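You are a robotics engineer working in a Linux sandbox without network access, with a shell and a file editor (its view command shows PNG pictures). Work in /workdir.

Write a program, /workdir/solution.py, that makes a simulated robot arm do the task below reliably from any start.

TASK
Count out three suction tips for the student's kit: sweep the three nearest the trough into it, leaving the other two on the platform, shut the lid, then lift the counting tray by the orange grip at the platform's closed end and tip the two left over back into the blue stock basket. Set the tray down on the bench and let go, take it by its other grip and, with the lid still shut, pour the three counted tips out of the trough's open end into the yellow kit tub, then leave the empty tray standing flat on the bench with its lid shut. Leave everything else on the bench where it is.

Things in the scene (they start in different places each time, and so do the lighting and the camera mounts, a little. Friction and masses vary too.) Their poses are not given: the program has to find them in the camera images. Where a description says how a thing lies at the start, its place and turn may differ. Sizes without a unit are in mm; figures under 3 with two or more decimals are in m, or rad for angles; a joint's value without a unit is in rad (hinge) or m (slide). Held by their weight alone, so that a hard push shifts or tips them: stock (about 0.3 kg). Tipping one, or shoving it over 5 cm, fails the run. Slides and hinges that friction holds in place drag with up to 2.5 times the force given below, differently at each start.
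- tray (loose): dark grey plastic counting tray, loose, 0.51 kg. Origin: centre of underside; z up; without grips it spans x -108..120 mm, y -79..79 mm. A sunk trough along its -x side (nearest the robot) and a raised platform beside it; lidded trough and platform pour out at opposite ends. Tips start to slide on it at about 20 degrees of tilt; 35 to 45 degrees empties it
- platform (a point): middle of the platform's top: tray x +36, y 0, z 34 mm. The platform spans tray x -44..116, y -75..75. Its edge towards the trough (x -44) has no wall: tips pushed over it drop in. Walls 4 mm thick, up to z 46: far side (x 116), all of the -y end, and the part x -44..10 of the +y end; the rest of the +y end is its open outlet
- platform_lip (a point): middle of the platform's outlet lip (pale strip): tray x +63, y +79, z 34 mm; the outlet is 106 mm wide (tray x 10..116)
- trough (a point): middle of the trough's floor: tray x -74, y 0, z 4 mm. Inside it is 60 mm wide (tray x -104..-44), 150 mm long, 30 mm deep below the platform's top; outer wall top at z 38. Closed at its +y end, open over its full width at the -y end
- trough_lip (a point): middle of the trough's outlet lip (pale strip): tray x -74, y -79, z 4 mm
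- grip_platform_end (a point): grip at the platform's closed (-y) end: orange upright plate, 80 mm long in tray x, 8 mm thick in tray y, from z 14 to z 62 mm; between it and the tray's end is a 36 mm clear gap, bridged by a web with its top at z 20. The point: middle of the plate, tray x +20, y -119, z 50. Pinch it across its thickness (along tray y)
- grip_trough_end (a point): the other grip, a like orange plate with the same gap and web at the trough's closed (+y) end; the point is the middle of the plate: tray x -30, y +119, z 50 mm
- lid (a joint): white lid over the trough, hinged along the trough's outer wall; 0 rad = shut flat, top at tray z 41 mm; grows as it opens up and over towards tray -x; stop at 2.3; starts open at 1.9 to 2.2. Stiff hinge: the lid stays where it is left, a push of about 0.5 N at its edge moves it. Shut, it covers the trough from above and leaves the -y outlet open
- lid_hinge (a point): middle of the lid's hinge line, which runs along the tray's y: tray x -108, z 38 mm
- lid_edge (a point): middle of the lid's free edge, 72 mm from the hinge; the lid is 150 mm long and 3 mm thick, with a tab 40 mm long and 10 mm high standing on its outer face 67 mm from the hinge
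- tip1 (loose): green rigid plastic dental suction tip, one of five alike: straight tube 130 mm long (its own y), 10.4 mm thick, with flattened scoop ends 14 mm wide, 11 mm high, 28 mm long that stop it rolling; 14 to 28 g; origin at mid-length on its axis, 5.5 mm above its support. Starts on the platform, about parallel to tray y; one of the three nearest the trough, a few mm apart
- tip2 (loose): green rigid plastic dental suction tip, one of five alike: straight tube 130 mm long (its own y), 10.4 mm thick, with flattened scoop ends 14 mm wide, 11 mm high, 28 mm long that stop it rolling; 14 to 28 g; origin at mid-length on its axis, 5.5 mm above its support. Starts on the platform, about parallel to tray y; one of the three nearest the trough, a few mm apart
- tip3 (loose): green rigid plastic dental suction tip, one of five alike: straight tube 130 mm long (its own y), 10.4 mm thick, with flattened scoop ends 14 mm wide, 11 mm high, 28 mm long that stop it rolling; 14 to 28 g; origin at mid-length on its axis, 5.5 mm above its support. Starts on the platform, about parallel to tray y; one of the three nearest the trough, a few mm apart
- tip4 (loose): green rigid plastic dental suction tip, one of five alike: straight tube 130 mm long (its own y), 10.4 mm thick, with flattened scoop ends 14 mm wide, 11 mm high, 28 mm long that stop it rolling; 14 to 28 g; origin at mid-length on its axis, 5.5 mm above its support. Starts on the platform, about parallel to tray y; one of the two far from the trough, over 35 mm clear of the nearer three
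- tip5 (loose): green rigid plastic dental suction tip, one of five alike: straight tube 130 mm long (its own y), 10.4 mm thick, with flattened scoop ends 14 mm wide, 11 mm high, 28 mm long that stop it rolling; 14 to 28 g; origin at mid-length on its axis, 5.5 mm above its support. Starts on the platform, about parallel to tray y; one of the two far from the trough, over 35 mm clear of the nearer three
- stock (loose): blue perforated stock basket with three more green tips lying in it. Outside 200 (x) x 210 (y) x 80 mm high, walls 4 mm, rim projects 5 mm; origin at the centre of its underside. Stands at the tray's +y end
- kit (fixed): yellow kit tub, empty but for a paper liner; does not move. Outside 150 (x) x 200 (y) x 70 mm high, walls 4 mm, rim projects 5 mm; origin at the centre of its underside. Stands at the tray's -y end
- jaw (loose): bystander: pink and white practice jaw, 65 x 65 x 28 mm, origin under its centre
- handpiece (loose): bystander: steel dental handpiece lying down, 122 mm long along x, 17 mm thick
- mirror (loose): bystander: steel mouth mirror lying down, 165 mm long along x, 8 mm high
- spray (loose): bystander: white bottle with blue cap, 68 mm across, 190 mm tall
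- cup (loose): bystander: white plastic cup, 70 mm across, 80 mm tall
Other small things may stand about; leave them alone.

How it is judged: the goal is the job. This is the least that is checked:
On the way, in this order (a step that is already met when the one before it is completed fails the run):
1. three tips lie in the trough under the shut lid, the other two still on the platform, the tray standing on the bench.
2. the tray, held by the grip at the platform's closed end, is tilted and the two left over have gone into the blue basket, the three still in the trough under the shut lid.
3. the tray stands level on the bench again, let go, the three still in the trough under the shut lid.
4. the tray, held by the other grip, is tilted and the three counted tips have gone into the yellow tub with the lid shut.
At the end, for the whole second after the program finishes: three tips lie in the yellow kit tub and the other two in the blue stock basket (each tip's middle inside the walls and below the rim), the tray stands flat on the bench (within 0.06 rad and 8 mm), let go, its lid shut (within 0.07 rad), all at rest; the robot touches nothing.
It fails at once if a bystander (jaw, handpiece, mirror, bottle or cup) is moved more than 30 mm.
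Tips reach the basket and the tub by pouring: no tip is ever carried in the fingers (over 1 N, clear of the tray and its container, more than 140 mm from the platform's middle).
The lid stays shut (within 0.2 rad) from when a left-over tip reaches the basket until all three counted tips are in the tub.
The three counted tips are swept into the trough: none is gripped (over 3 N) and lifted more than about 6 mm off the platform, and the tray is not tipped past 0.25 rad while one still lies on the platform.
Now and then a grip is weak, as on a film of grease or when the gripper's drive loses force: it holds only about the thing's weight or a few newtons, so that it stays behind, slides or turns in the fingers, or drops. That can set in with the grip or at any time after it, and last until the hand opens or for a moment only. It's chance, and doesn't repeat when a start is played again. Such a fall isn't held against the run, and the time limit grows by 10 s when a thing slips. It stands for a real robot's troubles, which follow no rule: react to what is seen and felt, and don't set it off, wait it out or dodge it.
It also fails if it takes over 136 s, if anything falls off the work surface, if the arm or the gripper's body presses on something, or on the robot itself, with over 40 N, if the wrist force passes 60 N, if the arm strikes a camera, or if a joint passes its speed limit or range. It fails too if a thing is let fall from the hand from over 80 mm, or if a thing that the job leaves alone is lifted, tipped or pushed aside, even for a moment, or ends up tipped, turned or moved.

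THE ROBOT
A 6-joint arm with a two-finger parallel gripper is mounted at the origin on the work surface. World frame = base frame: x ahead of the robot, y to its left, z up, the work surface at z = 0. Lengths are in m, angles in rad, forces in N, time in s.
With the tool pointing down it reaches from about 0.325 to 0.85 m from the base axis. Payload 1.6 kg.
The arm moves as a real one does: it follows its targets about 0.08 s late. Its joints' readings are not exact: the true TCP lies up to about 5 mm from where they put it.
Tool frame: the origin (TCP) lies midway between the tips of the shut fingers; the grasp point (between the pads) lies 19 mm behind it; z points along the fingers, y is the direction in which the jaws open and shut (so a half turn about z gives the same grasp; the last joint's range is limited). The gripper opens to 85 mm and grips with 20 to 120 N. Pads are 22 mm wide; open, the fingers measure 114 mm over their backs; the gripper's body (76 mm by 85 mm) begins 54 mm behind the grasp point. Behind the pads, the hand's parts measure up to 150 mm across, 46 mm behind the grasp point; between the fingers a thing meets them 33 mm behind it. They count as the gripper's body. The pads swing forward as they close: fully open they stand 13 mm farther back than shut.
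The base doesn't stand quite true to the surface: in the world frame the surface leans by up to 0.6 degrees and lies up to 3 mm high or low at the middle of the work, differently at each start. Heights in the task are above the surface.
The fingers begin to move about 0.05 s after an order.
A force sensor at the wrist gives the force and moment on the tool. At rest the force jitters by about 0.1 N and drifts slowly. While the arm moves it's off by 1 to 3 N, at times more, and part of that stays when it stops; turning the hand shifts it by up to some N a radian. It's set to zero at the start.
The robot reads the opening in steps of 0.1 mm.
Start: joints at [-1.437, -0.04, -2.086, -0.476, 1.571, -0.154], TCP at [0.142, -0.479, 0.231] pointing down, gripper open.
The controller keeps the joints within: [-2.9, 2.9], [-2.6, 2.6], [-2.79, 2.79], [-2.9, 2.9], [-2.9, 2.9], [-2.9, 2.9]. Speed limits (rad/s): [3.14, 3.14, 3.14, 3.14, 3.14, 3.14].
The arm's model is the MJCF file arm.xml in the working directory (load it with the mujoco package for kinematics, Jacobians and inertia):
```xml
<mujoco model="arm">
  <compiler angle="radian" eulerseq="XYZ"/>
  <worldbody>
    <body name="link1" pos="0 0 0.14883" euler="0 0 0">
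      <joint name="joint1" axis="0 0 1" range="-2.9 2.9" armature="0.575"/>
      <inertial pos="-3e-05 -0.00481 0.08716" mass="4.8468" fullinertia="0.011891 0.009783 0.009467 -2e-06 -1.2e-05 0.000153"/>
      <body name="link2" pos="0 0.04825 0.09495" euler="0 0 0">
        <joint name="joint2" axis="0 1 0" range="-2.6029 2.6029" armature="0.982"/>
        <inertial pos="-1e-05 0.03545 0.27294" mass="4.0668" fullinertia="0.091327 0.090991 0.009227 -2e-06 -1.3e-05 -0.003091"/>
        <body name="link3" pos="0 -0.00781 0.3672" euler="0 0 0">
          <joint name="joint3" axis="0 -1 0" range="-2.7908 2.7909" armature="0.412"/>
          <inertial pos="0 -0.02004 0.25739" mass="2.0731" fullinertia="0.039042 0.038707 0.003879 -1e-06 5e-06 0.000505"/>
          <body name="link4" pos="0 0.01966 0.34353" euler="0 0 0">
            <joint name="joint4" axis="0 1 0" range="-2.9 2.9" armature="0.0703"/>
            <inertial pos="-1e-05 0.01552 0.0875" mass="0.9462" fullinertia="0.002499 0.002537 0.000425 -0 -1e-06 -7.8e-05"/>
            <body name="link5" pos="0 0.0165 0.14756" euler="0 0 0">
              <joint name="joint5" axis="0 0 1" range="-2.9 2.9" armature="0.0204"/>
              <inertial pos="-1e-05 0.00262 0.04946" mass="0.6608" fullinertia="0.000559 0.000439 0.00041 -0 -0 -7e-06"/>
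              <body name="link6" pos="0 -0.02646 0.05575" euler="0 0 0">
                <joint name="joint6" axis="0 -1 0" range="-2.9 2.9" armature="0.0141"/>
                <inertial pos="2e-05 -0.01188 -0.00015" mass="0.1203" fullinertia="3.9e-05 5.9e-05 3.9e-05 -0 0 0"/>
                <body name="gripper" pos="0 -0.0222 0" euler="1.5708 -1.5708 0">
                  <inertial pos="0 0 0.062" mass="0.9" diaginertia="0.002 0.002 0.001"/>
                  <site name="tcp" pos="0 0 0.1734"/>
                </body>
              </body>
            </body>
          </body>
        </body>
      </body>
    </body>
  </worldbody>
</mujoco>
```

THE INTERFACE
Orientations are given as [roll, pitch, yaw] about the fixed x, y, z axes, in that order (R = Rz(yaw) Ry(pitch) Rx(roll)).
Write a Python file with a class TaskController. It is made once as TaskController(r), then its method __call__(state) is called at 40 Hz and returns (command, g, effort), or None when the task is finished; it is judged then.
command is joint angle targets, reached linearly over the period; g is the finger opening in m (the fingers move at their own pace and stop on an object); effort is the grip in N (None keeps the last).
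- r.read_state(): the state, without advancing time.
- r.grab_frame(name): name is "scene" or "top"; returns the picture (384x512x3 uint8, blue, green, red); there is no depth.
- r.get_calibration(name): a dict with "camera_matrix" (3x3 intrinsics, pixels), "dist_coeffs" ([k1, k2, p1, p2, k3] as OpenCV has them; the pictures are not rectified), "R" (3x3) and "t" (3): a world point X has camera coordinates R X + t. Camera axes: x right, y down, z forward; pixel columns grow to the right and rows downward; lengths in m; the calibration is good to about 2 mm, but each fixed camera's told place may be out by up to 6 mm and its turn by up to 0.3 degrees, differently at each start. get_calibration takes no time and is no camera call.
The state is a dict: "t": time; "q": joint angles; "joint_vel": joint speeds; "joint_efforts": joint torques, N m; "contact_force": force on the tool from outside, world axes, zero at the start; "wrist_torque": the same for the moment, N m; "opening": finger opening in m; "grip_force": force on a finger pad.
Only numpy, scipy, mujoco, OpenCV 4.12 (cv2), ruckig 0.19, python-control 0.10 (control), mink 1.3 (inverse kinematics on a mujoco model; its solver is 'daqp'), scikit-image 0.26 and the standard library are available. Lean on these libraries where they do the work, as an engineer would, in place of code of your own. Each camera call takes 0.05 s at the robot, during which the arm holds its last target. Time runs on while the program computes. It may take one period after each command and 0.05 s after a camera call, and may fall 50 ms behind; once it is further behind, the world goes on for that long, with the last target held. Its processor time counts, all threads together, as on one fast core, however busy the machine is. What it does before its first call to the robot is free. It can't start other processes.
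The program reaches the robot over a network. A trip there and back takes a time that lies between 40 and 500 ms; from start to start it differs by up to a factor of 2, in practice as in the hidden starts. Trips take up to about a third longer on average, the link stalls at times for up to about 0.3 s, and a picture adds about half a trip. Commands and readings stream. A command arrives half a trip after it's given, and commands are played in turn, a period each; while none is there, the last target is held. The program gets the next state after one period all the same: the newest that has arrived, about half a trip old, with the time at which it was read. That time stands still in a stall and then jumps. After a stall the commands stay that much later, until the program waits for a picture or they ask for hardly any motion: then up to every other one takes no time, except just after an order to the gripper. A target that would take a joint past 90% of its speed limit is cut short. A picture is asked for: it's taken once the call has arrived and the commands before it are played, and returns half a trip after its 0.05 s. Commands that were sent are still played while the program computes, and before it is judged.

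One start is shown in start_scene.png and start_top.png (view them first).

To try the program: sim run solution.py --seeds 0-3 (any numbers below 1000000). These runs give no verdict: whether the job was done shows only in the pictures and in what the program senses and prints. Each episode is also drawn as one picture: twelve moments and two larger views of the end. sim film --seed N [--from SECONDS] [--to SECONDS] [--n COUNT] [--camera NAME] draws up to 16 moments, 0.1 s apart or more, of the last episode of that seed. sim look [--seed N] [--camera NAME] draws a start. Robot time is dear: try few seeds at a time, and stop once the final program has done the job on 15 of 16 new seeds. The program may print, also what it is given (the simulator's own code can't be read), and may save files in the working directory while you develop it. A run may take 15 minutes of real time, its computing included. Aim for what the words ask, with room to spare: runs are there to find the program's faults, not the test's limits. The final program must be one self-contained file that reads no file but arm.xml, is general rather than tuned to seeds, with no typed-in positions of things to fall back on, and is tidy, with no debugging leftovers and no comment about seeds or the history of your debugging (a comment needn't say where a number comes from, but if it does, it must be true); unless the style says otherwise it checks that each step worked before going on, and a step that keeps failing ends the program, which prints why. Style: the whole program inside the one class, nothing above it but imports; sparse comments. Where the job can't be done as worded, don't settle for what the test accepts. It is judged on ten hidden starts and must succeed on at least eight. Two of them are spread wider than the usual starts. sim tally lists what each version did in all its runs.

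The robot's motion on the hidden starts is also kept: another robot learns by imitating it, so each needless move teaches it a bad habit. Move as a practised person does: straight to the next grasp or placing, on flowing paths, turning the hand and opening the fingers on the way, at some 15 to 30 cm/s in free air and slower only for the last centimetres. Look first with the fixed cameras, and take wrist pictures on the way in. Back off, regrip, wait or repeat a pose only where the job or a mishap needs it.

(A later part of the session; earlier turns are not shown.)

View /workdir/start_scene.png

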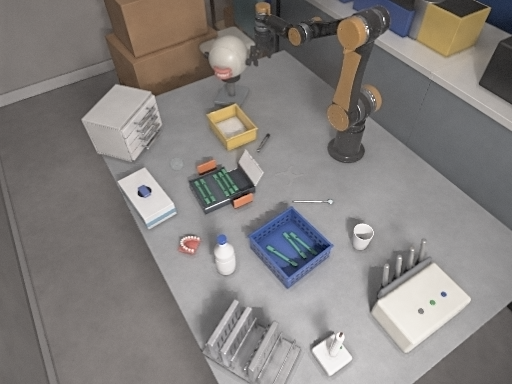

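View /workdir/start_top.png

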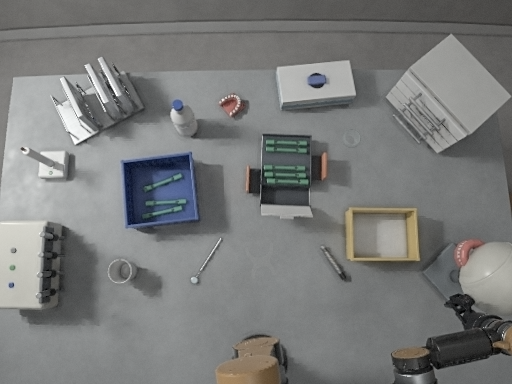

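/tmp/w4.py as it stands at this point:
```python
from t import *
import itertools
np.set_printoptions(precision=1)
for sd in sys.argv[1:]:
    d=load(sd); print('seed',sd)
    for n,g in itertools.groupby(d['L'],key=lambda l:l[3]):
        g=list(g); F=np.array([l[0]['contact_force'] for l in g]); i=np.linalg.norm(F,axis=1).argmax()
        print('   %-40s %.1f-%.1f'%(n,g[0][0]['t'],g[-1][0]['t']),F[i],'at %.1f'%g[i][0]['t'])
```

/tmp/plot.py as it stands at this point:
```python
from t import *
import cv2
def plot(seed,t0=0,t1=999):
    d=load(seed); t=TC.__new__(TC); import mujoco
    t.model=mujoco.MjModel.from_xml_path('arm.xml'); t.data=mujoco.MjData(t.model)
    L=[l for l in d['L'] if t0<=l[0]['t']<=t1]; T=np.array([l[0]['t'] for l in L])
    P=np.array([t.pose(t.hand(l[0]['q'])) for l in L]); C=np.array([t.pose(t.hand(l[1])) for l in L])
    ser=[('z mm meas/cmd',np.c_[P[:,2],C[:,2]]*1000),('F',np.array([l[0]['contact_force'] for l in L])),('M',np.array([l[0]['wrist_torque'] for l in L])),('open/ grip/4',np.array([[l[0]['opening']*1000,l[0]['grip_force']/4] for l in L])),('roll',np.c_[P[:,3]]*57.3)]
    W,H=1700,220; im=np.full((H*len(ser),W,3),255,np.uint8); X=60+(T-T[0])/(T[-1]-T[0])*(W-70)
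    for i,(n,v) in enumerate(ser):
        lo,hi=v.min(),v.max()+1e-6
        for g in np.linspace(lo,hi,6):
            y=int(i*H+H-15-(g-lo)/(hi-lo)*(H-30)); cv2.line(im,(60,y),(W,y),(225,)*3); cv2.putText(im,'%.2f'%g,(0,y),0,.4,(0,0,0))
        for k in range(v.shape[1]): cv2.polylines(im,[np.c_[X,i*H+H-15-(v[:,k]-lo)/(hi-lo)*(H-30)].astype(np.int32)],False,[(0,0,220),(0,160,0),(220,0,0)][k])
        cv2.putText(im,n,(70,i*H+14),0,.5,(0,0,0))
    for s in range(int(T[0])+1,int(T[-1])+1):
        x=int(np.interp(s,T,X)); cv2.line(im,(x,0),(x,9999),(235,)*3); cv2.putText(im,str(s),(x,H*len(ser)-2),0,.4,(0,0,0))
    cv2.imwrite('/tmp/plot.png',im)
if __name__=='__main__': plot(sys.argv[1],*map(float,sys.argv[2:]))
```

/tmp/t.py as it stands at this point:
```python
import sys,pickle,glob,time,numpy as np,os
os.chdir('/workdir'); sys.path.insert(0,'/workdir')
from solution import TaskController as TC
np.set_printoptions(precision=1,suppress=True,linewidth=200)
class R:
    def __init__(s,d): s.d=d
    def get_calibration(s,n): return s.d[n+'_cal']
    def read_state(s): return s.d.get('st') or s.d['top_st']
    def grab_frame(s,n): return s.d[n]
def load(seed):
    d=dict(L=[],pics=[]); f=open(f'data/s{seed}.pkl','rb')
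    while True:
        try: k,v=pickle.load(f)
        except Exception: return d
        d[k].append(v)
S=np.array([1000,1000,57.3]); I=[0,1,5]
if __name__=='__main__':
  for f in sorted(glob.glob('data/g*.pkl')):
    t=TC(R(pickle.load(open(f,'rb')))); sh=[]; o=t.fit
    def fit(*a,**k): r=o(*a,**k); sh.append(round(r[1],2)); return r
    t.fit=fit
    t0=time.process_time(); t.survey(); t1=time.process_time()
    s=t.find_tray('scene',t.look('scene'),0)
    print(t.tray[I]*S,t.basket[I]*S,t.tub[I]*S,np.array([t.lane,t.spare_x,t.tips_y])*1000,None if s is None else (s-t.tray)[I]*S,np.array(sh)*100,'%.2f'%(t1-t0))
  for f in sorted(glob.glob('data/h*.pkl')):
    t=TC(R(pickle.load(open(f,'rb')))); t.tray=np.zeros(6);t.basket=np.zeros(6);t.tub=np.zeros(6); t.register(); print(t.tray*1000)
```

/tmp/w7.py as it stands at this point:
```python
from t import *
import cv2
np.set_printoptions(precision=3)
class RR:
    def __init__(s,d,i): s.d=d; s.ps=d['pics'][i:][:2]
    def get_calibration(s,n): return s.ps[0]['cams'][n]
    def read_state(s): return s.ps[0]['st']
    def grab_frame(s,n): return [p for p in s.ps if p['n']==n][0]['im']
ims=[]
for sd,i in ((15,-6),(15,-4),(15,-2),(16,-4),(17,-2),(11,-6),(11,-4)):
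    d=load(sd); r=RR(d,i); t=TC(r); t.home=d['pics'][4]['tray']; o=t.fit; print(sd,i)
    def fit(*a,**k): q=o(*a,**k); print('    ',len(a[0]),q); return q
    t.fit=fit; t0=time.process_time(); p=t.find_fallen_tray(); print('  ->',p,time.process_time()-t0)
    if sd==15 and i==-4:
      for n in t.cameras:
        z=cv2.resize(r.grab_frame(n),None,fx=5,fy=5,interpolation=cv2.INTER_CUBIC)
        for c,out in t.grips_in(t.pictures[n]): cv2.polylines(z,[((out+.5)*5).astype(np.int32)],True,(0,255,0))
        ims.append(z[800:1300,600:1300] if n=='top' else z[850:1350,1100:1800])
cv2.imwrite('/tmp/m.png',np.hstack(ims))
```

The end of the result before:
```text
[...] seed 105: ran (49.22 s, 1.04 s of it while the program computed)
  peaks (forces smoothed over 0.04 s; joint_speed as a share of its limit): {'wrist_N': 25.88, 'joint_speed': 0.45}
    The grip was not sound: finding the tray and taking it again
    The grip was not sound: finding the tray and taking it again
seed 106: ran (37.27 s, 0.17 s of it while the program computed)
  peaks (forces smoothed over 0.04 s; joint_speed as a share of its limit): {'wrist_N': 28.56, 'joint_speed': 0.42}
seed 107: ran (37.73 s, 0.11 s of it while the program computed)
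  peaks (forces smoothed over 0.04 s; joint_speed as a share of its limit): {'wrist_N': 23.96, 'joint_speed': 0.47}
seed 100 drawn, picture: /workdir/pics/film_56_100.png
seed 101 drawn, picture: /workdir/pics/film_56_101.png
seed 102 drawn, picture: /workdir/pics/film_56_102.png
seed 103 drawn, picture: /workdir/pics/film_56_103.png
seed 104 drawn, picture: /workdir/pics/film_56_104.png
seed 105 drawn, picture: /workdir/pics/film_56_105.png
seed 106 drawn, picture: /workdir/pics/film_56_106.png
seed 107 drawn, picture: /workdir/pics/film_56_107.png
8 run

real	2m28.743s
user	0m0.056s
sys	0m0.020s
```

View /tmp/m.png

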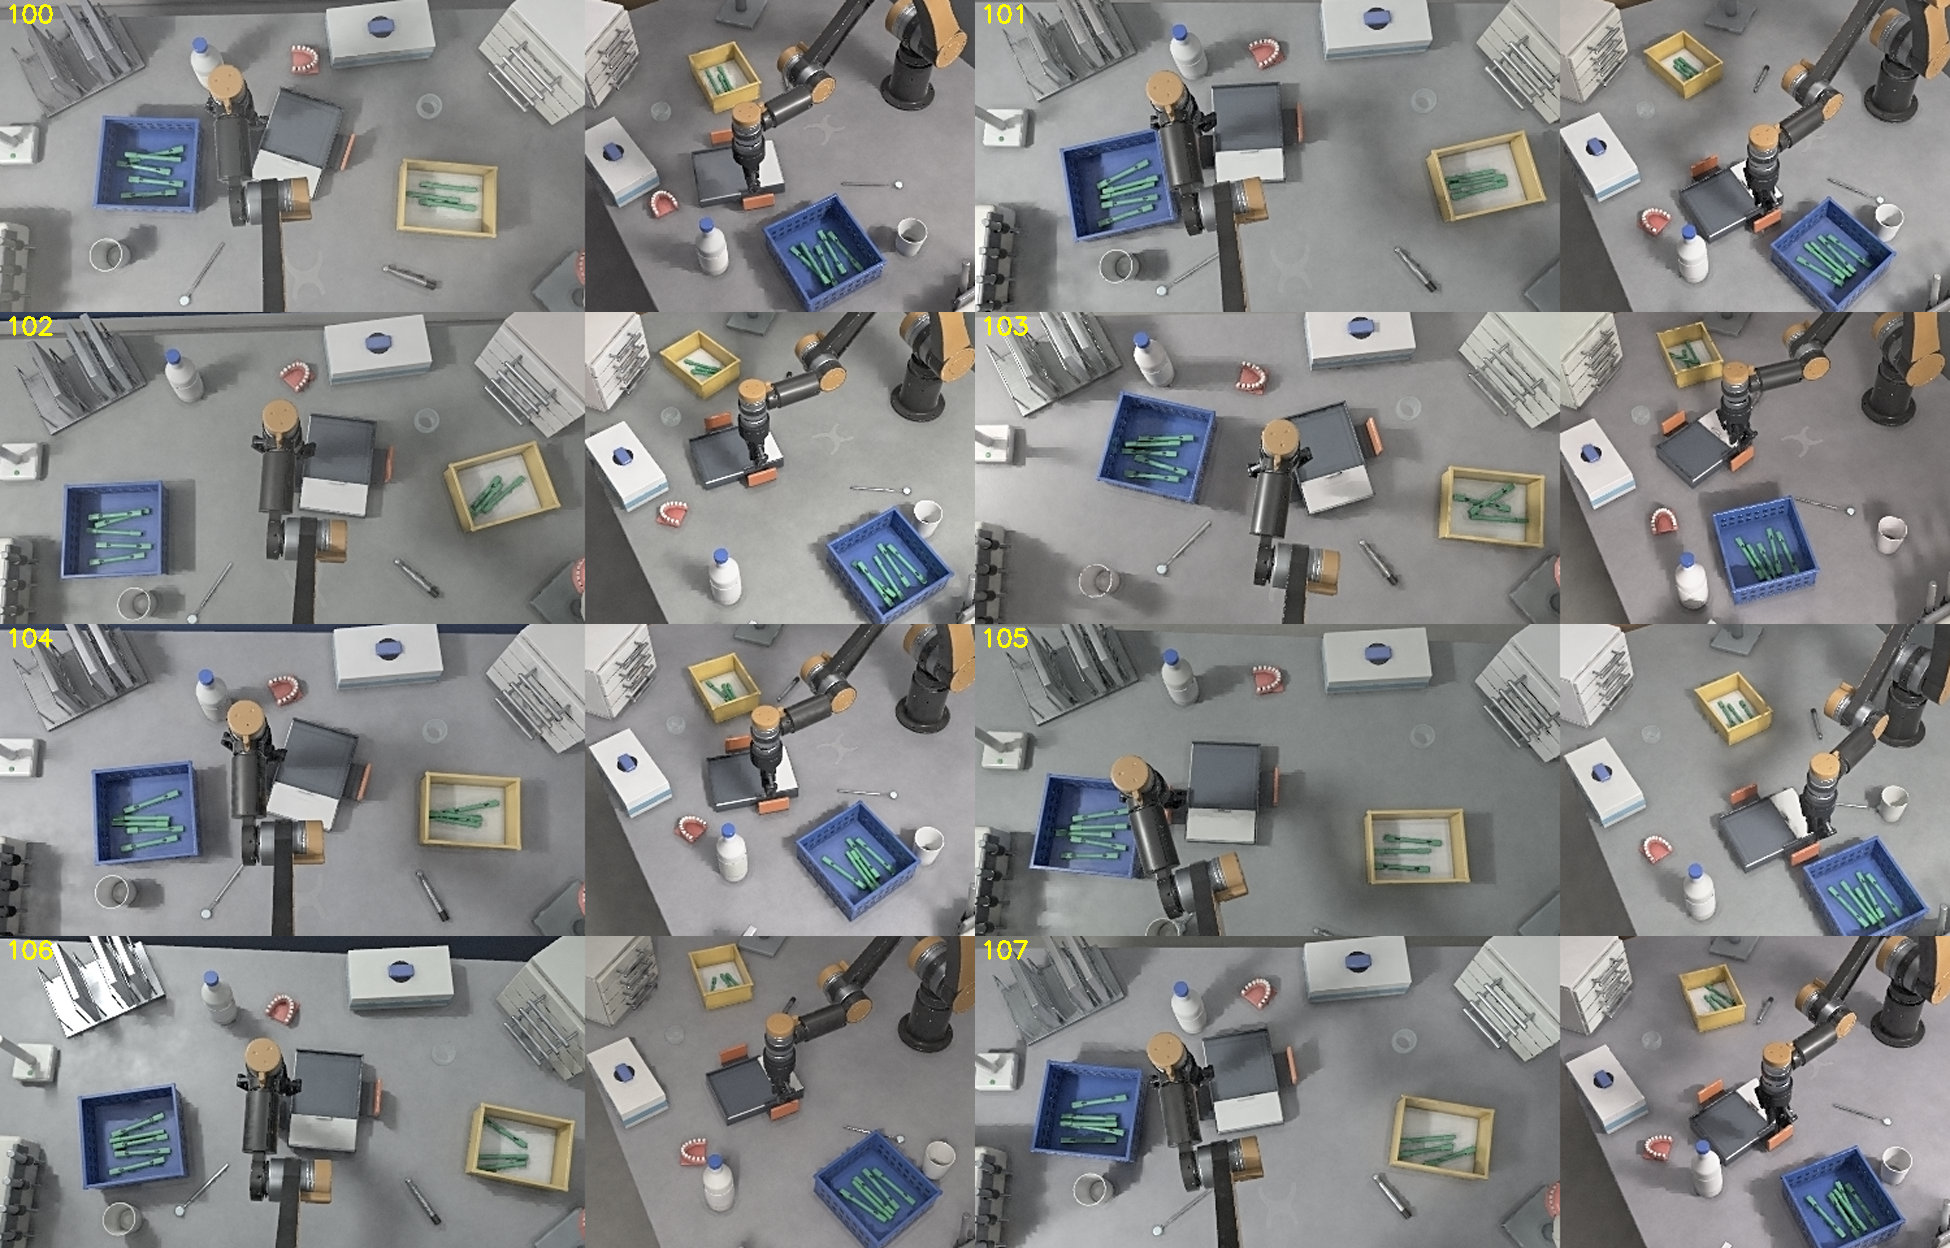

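```bash
cd /workdir; python /tmp/w4.py 100 105 | grep -v "enter_lane\|sweep\|shut_lid"; python /tmp/plot.py 100 13 39; cp /tmp/plot.png /tmp/plot0.png; python /tmp/plot.py 105 13 49
```

View /tmp/plot0.png

View /tmp/plot.png

View /workdir/pics/film_56_105.png

```text
seed 100
   empty/grasp/move                         11.5-13.6 [-5.8  0.4 10.8] at 12.0
   empty/grasp/wait                         13.6-14.1 [ 2.1  1.  -2.4] at 14.1
   empty/pour/move                          14.1-14.7 [-1.6 -2.3  5.5] at 14.1
   empty/pour/move/brake                    14.7-14.7 [ 0.3  1.  -2.4] at 14.7
   empty/recover/wait                       14.8-14.8 [ 0.2  1.  -1.8] at 14.8
   empty/recover/let_go/wait                14.9-15.1 [-1.9  0.8 -0.4] at 15.0
   empty/recover/relocate/move              15.1-15.8 [-0.7 -0.6  1.7] at 15.1
   empty/grasp/move                         15.8-18.0 [1.  0.3 4.1] at 17.7
   empty/grasp/wait                         18.1-18.5 [ 0.1  1.  -1.8] at 18.5
   empty/pour/move                          18.5-21.8 [ 0.2  1.8 -7.8] at 20.8
   empty/pour/wait                          21.8-21.9 [-0.6  1.3 -6.2] at 21.8
   empty/set_down/move                      21.9-25.1 [ 2.  -1.3 -7. ] at 23.6
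   empty/set_down/feel_down                 25.1-25.7 [ 0.2  1.  -6.2] at 25.1
   empty/let_go/wait                        25.7-25.9 [-6.4 -0.3 11.3] at 25.9
   empty/grasp/move                         25.9-28.5 [-6.8 -0.2 12.1] at 25.9
   empty/grasp/wait                         28.5-28.9 [-5.5  2.5 10.7] at 28.9
   empty/pour/move                          29.0-32.0 [-1.1  1.  -8.3] at 29.5
   empty/pour/wait                          32.0-32.2 [ 0.4  0.7 -6.1] at 32.1
   empty/set_down/move                      32.2-35.2 [ 2.6  2.1 -7.2] at 33.6
   empty/set_down/feel_down                 35.2-35.5 [ 0.4  0.9 -6.4] at 35.2
   empty/let_go/wait                        35.6-35.8 [0.2 3.2 0.2] at 35.7
   move                                     35.8-36.9 [-0.1  2.3  0.7] at 35.8
                                            37.0-37.0 [-0.3 -0.2 -0.8] at 37.0
seed 105
   empty/grasp/move                         12.8-15.3 [-7.1 -0.4 12.1] at 14.0
   empty/grasp/wait                         15.3-15.9 [-0.9 -7.2 -0.7] at 15.8
   empty/pour/move                          15.9-16.2 [-0.7 -1.7  4.1] at 16.1
   empty/pour/move/brake                    16.3-16.3 [-0.2 -2.5  2.6] at 16.3
   empty/recover/wait                       16.4-16.8 [ 0.5 -3.3  2.9] at 16.5
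   empty/recover/let_go/wait                16.9-17.1 [ 0.3 -2.1 -0.6] at 16.9
   empty/recover/relocate/move              17.1-17.9 [ 0.2 -0.4 -1.7] at 17.9
   empty/grasp/move                         17.9-20.6 [-0.1 -1.1  3.8] at 20.4
   empty/grasp/wait                         20.6-21.3 [-0.3 -7.  -0.7] at 21.2
   empty/pour/move                          21.3-24.3 [-4.2  5.9 -7.1] at 23.0
   empty/pour/wait                          24.3-24.4 [ 0.5 -0.8 -7.4] at 24.3
   empty/set_down/move                      24.4-27.8 [-0.3 -0.6 -8.1] at 26.8
   empty/set_down/feel_down                 27.9-28.5 [-0.5  0.2 -7.1] at 28.0
   empty/let_go/wait                        28.5-28.7 [ 1.6 -3.4  4.1] at 28.7
   empty/grasp/move                         28.7-31.5 [-4.2  9.2 -0.5] at 31.2
   empty/grasp/wait                         31.6-32.2 [-3.3  1.5  5.8] at 32.2
   empty/pour/move                          32.2-32.5 [-1.1 -1.8  6. ] at 32.2
   empty/pour/move/brake                    32.6-32.6 [ 0.1 -3.5  2.8] at 32.6
   empty/recover/wait                       32.6-33.1 [ 0.1 -3.7  2.7] at 32.7
   empty/recover/let_go/wait                33.1-33.3 [ 0.2  0.1 -2. ] at 33.2
   empty/recover/relocate/move              33.3-34.2 [-1.  -0.5 -1.9] at 33.6
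   empty/grasp/move                         34.2-37.6 [ 1.  -1.6  1.4] at 37.3
   empty/grasp/wait                         37.6-38.2 [ 0.4 -7.3  2.1] at 38.1
   empty/pour/move                          38.2-41.5 [ 2.1 -4.7  5.8] at 38.8
   empty/pour/wait                          41.6-41.7 [ 0.9  0.2 -6.2] at 41.7
   empty/set_down/move                      41.8-45.2 [ 0.3  7.7 -4.2] at 43.4
   empty/set_down/feel_down                 45.3-45.7 [-0.9  0.3 -6.6] at 45.6
   empty/let_go/wait                        45.7-45.9 [-2.6  1.3  2.3] at 45.9
   move                                     45.9-47.4 [-0.9  0.7  0.7] at 45.9
                                            47.5-47.5 [-1.3  0.3 -1.8] at 47.5
```

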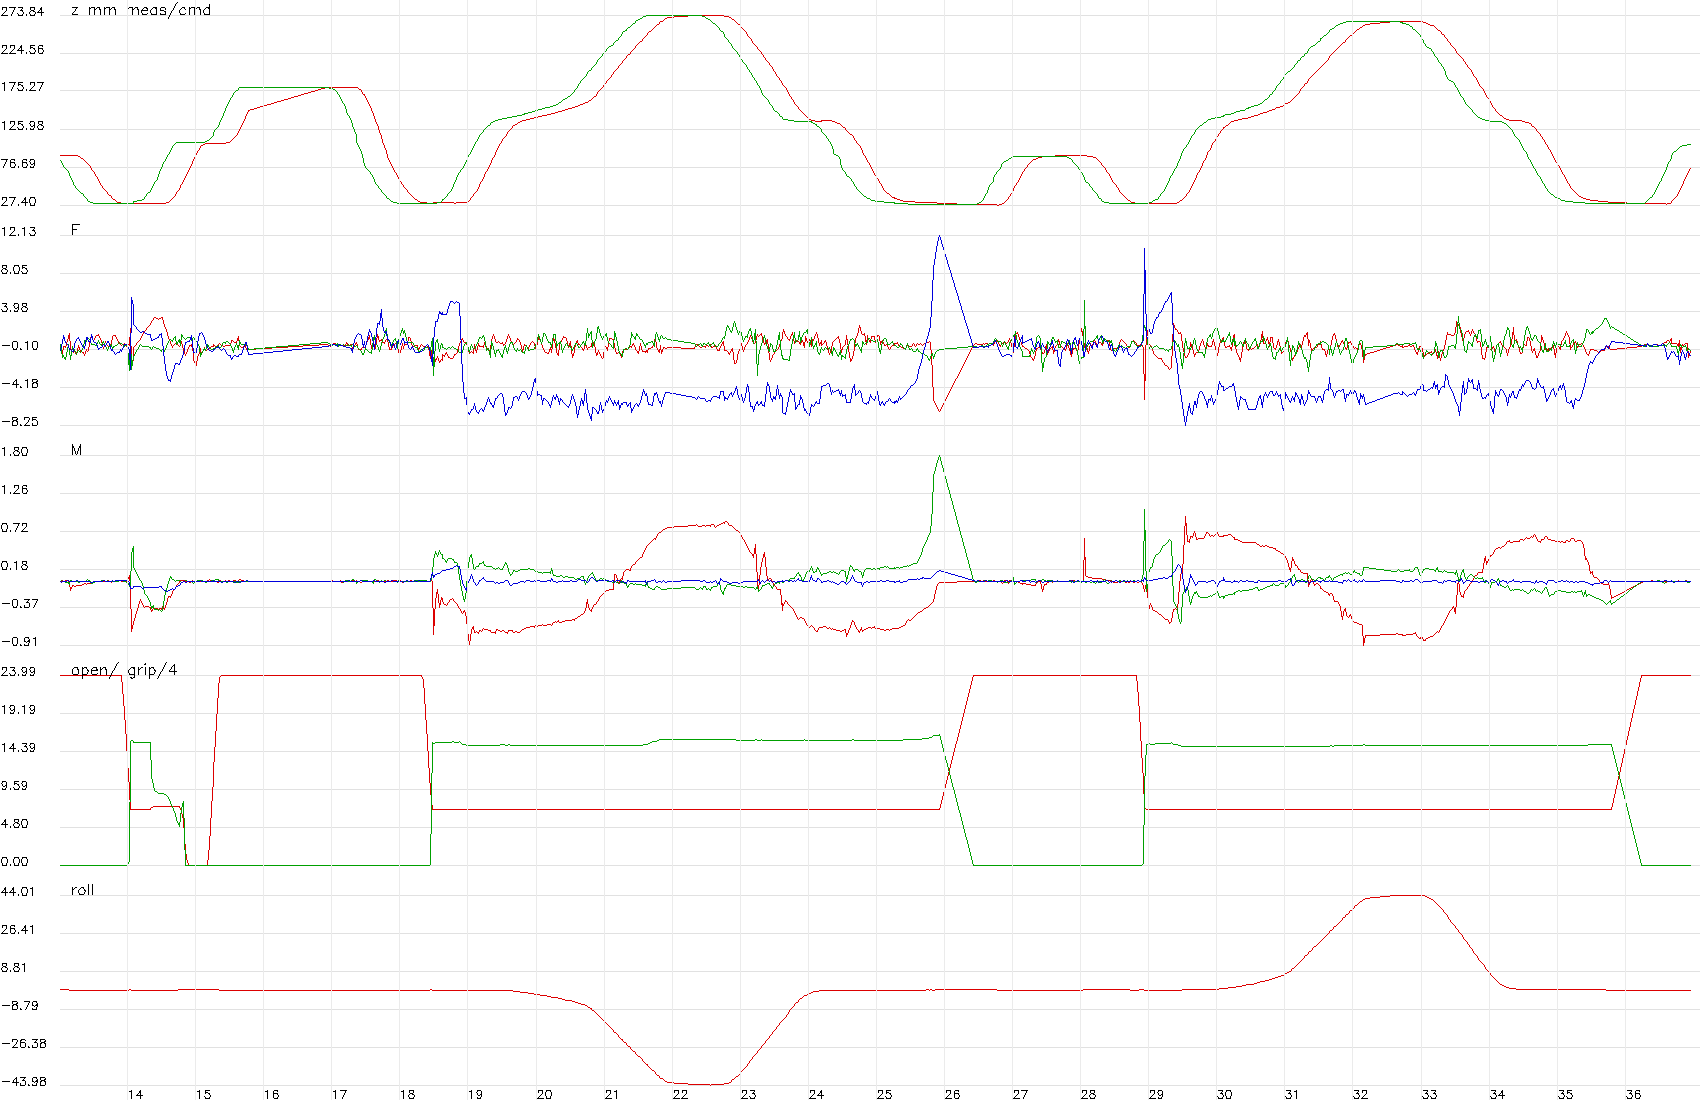

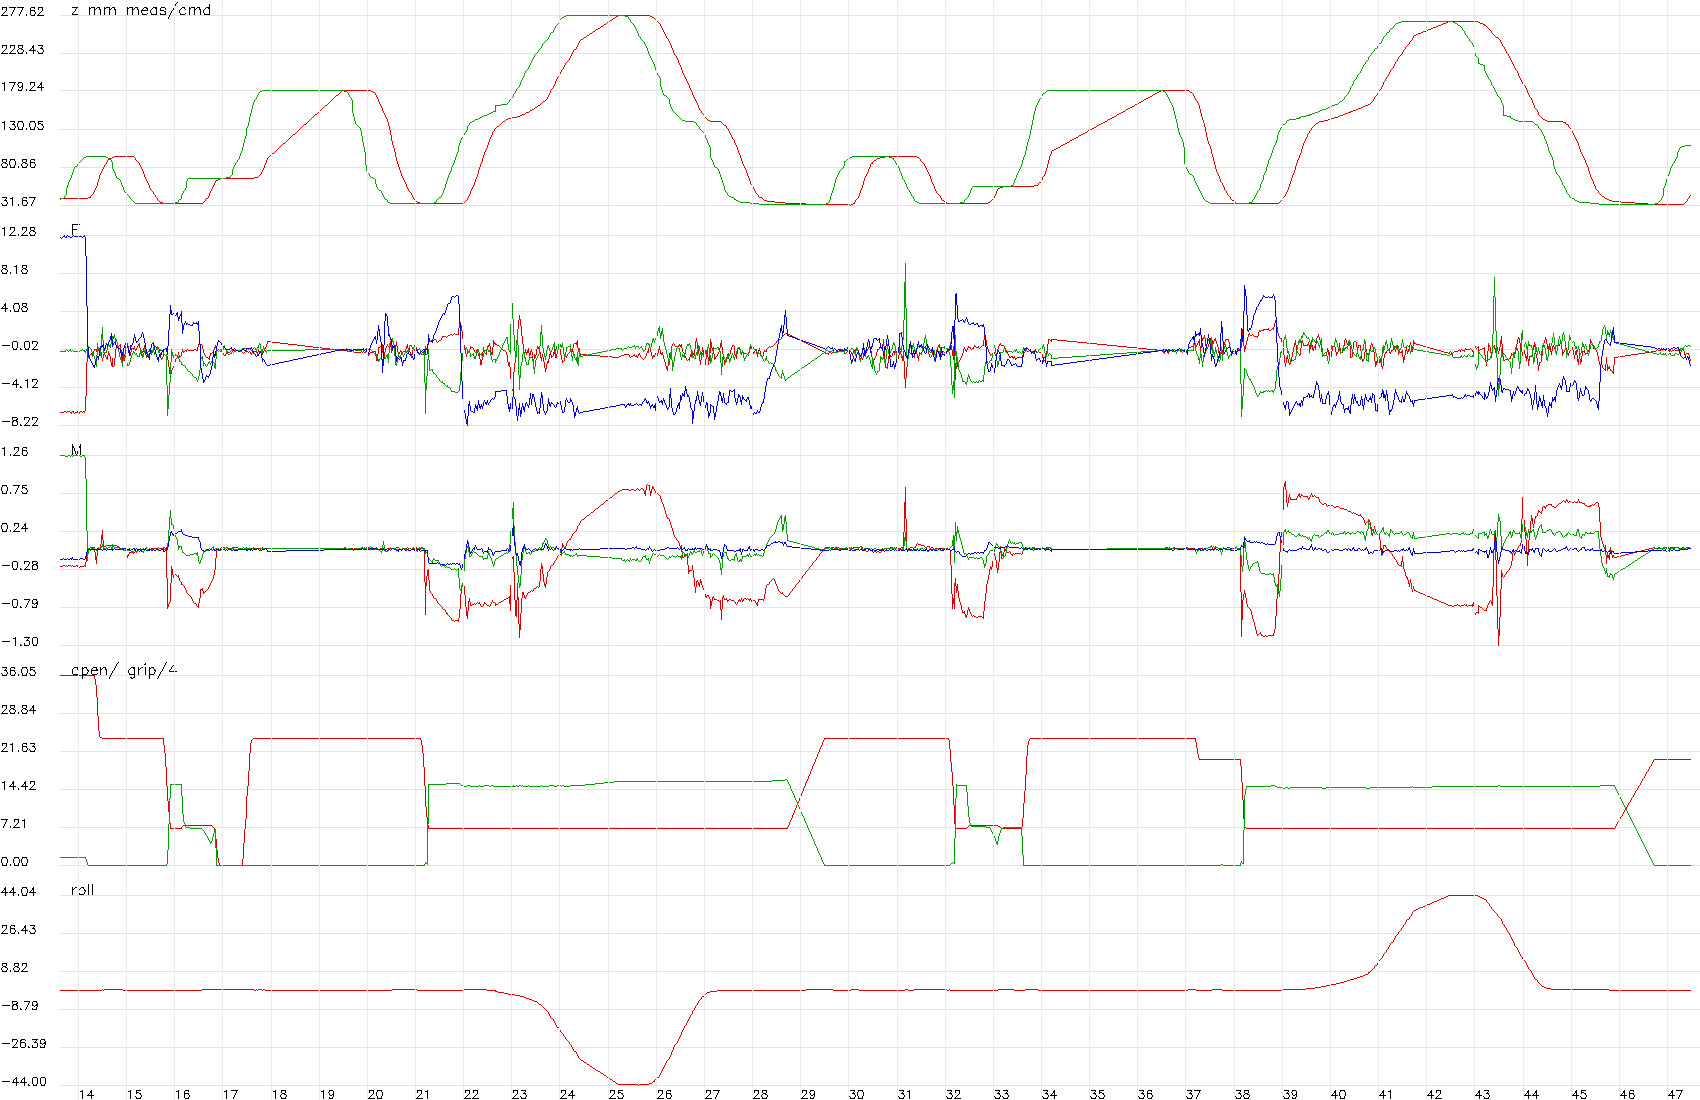

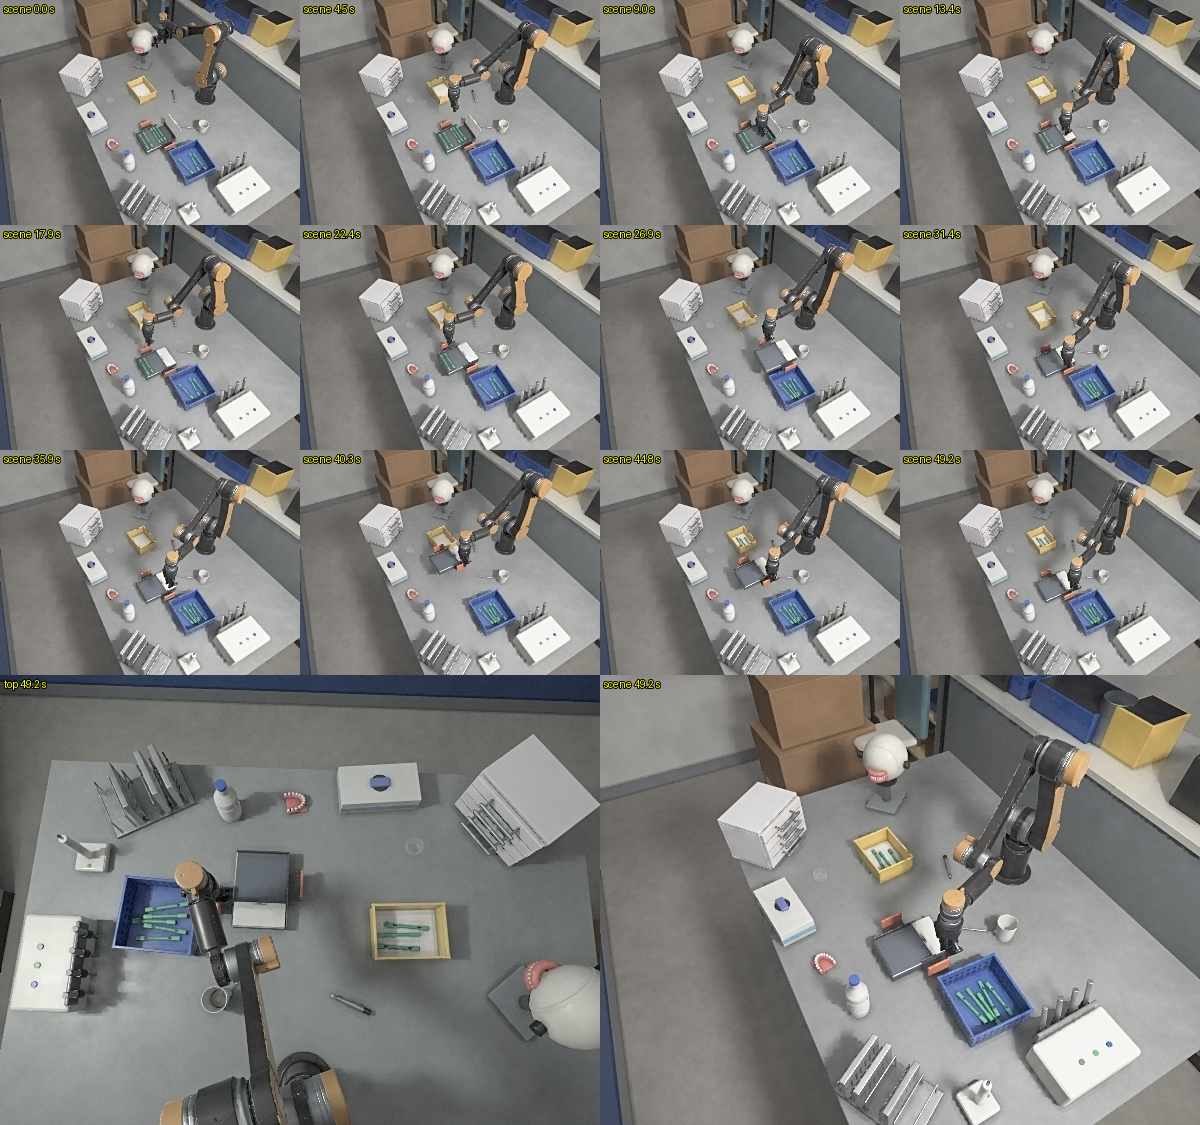

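```bash
cd /workdir; cat > /tmp/w10.py <<'E'
from t import *
import cv2
exec(open('/tmp/w7.py').read().split('ims=[]')[0].split('np.set_printoptions(precision=3)')[1])
np.set_printoptions(precision=1)
ims=[]
for sd in (100,105):
    d=load(sd)
    for i,p in enumerate(d['pics']):
        if i>2: print(sd,i,p['n'],'%.1f'%p['st']['t'],p['tray']*[1000,1000,1000,57,57,57],p['basket'][I]*S)
for sd,i in ((100,5),(105,5),(105,9)):
    d=load(sd); r=RR(d,i); t=TC(r); t.home=d['pics'][4]['tray']; o=t.fit
    def fit(*a,**k): q=o(*a,**k); print('    ',[(n,int(np.sign(s[0,1]))) for n,s,_ in a[0]],q[0]*[1000,1000,1000,57,57,57],round(q[1],2)); return q
    t.fit=fit; t.tray=t.find_fallen_tray(); t.basket=d['pics'][4]['basket']; print([round(t.room(1,x)*1e3) for x in(-.017,-.037,-.057)])
    row=[]
    for n in t.cameras:
        z=cv2.resize(r.grab_frame(n),None,fx=4,fy=4,interpolation=cv2.INTER_CUBIC)
        for pl in t.plates.values(): cv2.polylines(z,[cv2.convexHull(((t.project(n,t.place(t.tray,pl))+.5)*4).astype(np.int32))],True,(0,255,0))
        c=(t.project(n,t.tray[:3])[0]*4).astype(int); row.append(z[c[1]-250:c[1]+200,c[0]-300:c[0]+300])
    ims.append(np.vstack(row))
cv2.imwrite('/tmp/m.png',np.hstack(ims))
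E
python /tmp/w10.py
```

View /tmp/m.png

```text
100 3 scene 8.0 [599.3   4.8  -4.7   0.    0.  -19.7] [556.5 335.9  -3. ]
100 4 scene 11.9 [599.3   4.8  -4.7   0.    0.  -19.7] [556.5 335.9  -3. ]
100 5 top 16.2 [597.7   4.5  -4.7   0.    0.  -19.7] [556.5 335.9  -3. ]
100 6 scene 16.6 [597.7   4.5  -4.7   0.    0.  -19.7] [556.5 335.9  -3. ]
100 7 scene 22.3 [598.5   4.6  -4.7   0.    0.  -20.2] [556.5 335.9  -3. ]
100 8 top 26.4 [599.3   4.8  -4.7   0.    0.  -19.7] [556.5 335.9  -3. ]
100 9 scene 32.6 [600.5   4.9  -4.7   0.    0.  -19.7] [556.5 335.9  -3. ]
100 10 top 36.2 [599.3   4.8  -4.7   0.    0.  -19.7] [556.5 335.9  -3. ]
105 3 scene 9.2 [538.1 157.4  -0.9   0.    0.   -0.2] [448.  430.   -3.7]
105 4 scene 13.6 [538.1 157.4  -0.9   0.    0.   -0.2] [448.  430.   -3.7]
105 5 top 18.7 [539.7 157.3  -0.9   0.    0.   -0.2] [448.  430.   -3.7]
105 6 scene 19.3 [539.7 157.3  -0.9   0.    0.   -0.2] [448.  430.   -3.7]
105 7 scene 25.2 [538.8 162.5  -0.9   0.    0.    0.3] [448.  430.   -3.7]
105 8 top 29.4 [538.1 142.4  -0.9   0.    0.   -0.2] [448.  430.   -3.7]
105 9 top 35.0 [536.7 147.3  -0.9   0.    0.   -0.2] [448.  430.   -3.7]
105 10 scene 35.7 [536.7 147.3  -0.9   0.    0.   -0.2] [448.  430.   -3.7]
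105 11 scene 42.5 [536.9 153.1  -0.9   0.    0.   -1.2] [448.  430.   -3.7]
105 12 top 46.7 [538.1 142.4  -0.9   0.    0.   -0.2] [448.  430.   -3.7]
     [('top', 1), ('scene', -1), ('scene', 1)] [597.7   4.5  -3.8  -1.2   1.4 -20.2] 1.0
     [('top', 1), ('scene', -1), ('scene', 1)] [598.2   4.4  -3.8  -1.    0.6 -20.1] 1.0
     [('top', 1), ('scene', -1), ('scene', 1)] [598.5   4.6  -4.7   0.    0.  -20.2] 1.0
[95, 90, 84]
     [('top', 1), ('scene', -1), ('scene', 1)] [535.1 162.    0.4  -0.9   5.7   0.4] 0.95
     [('top', 1), ('scene', -1), ('scene', 1)] [538.8 162.5  -0.9   0.    0.    0.3] 0.92
[33, 34, 35]
     [('top', -1), ('top', 1), ('scene', -1), ('scene', 1)] [535.3 152.5  -1.4  -0.8   2.7  -1.3] 0.84
     [('top', -1), ('scene', -1), ('scene', 1)] [531.7 148.1  -8.   -2.8   2.    0.7] 0.95
     [('top', -1), ('top', 1), ('scene', -1), ('scene', 1)] [535.1 152.4  -1.4  -1.    3.1  -1.3] 0.84
     [('top', -1), ('top', 1), ('scene', -1), ('scene', 1)] [534.8 152.3  -1.5  -1.1   3.5  -1.3] 0.85
     [('top', -1), ('scene', -1), ('scene', 1)] [531.7 148.1  -8.   -2.8   2.    0.7] 0.95
     [('top', -1), ('top', 1), ('scene', -1)] [539.3 153.5   6.    4.5  -5.1  -1. ] 0.91
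     [('top', -1), ('top', 1), ('scene', -1), ('scene', 1)] [536.9 153.1  -0.9   0.    0.   -1.2] 0.87
[42, 43, 44]
```

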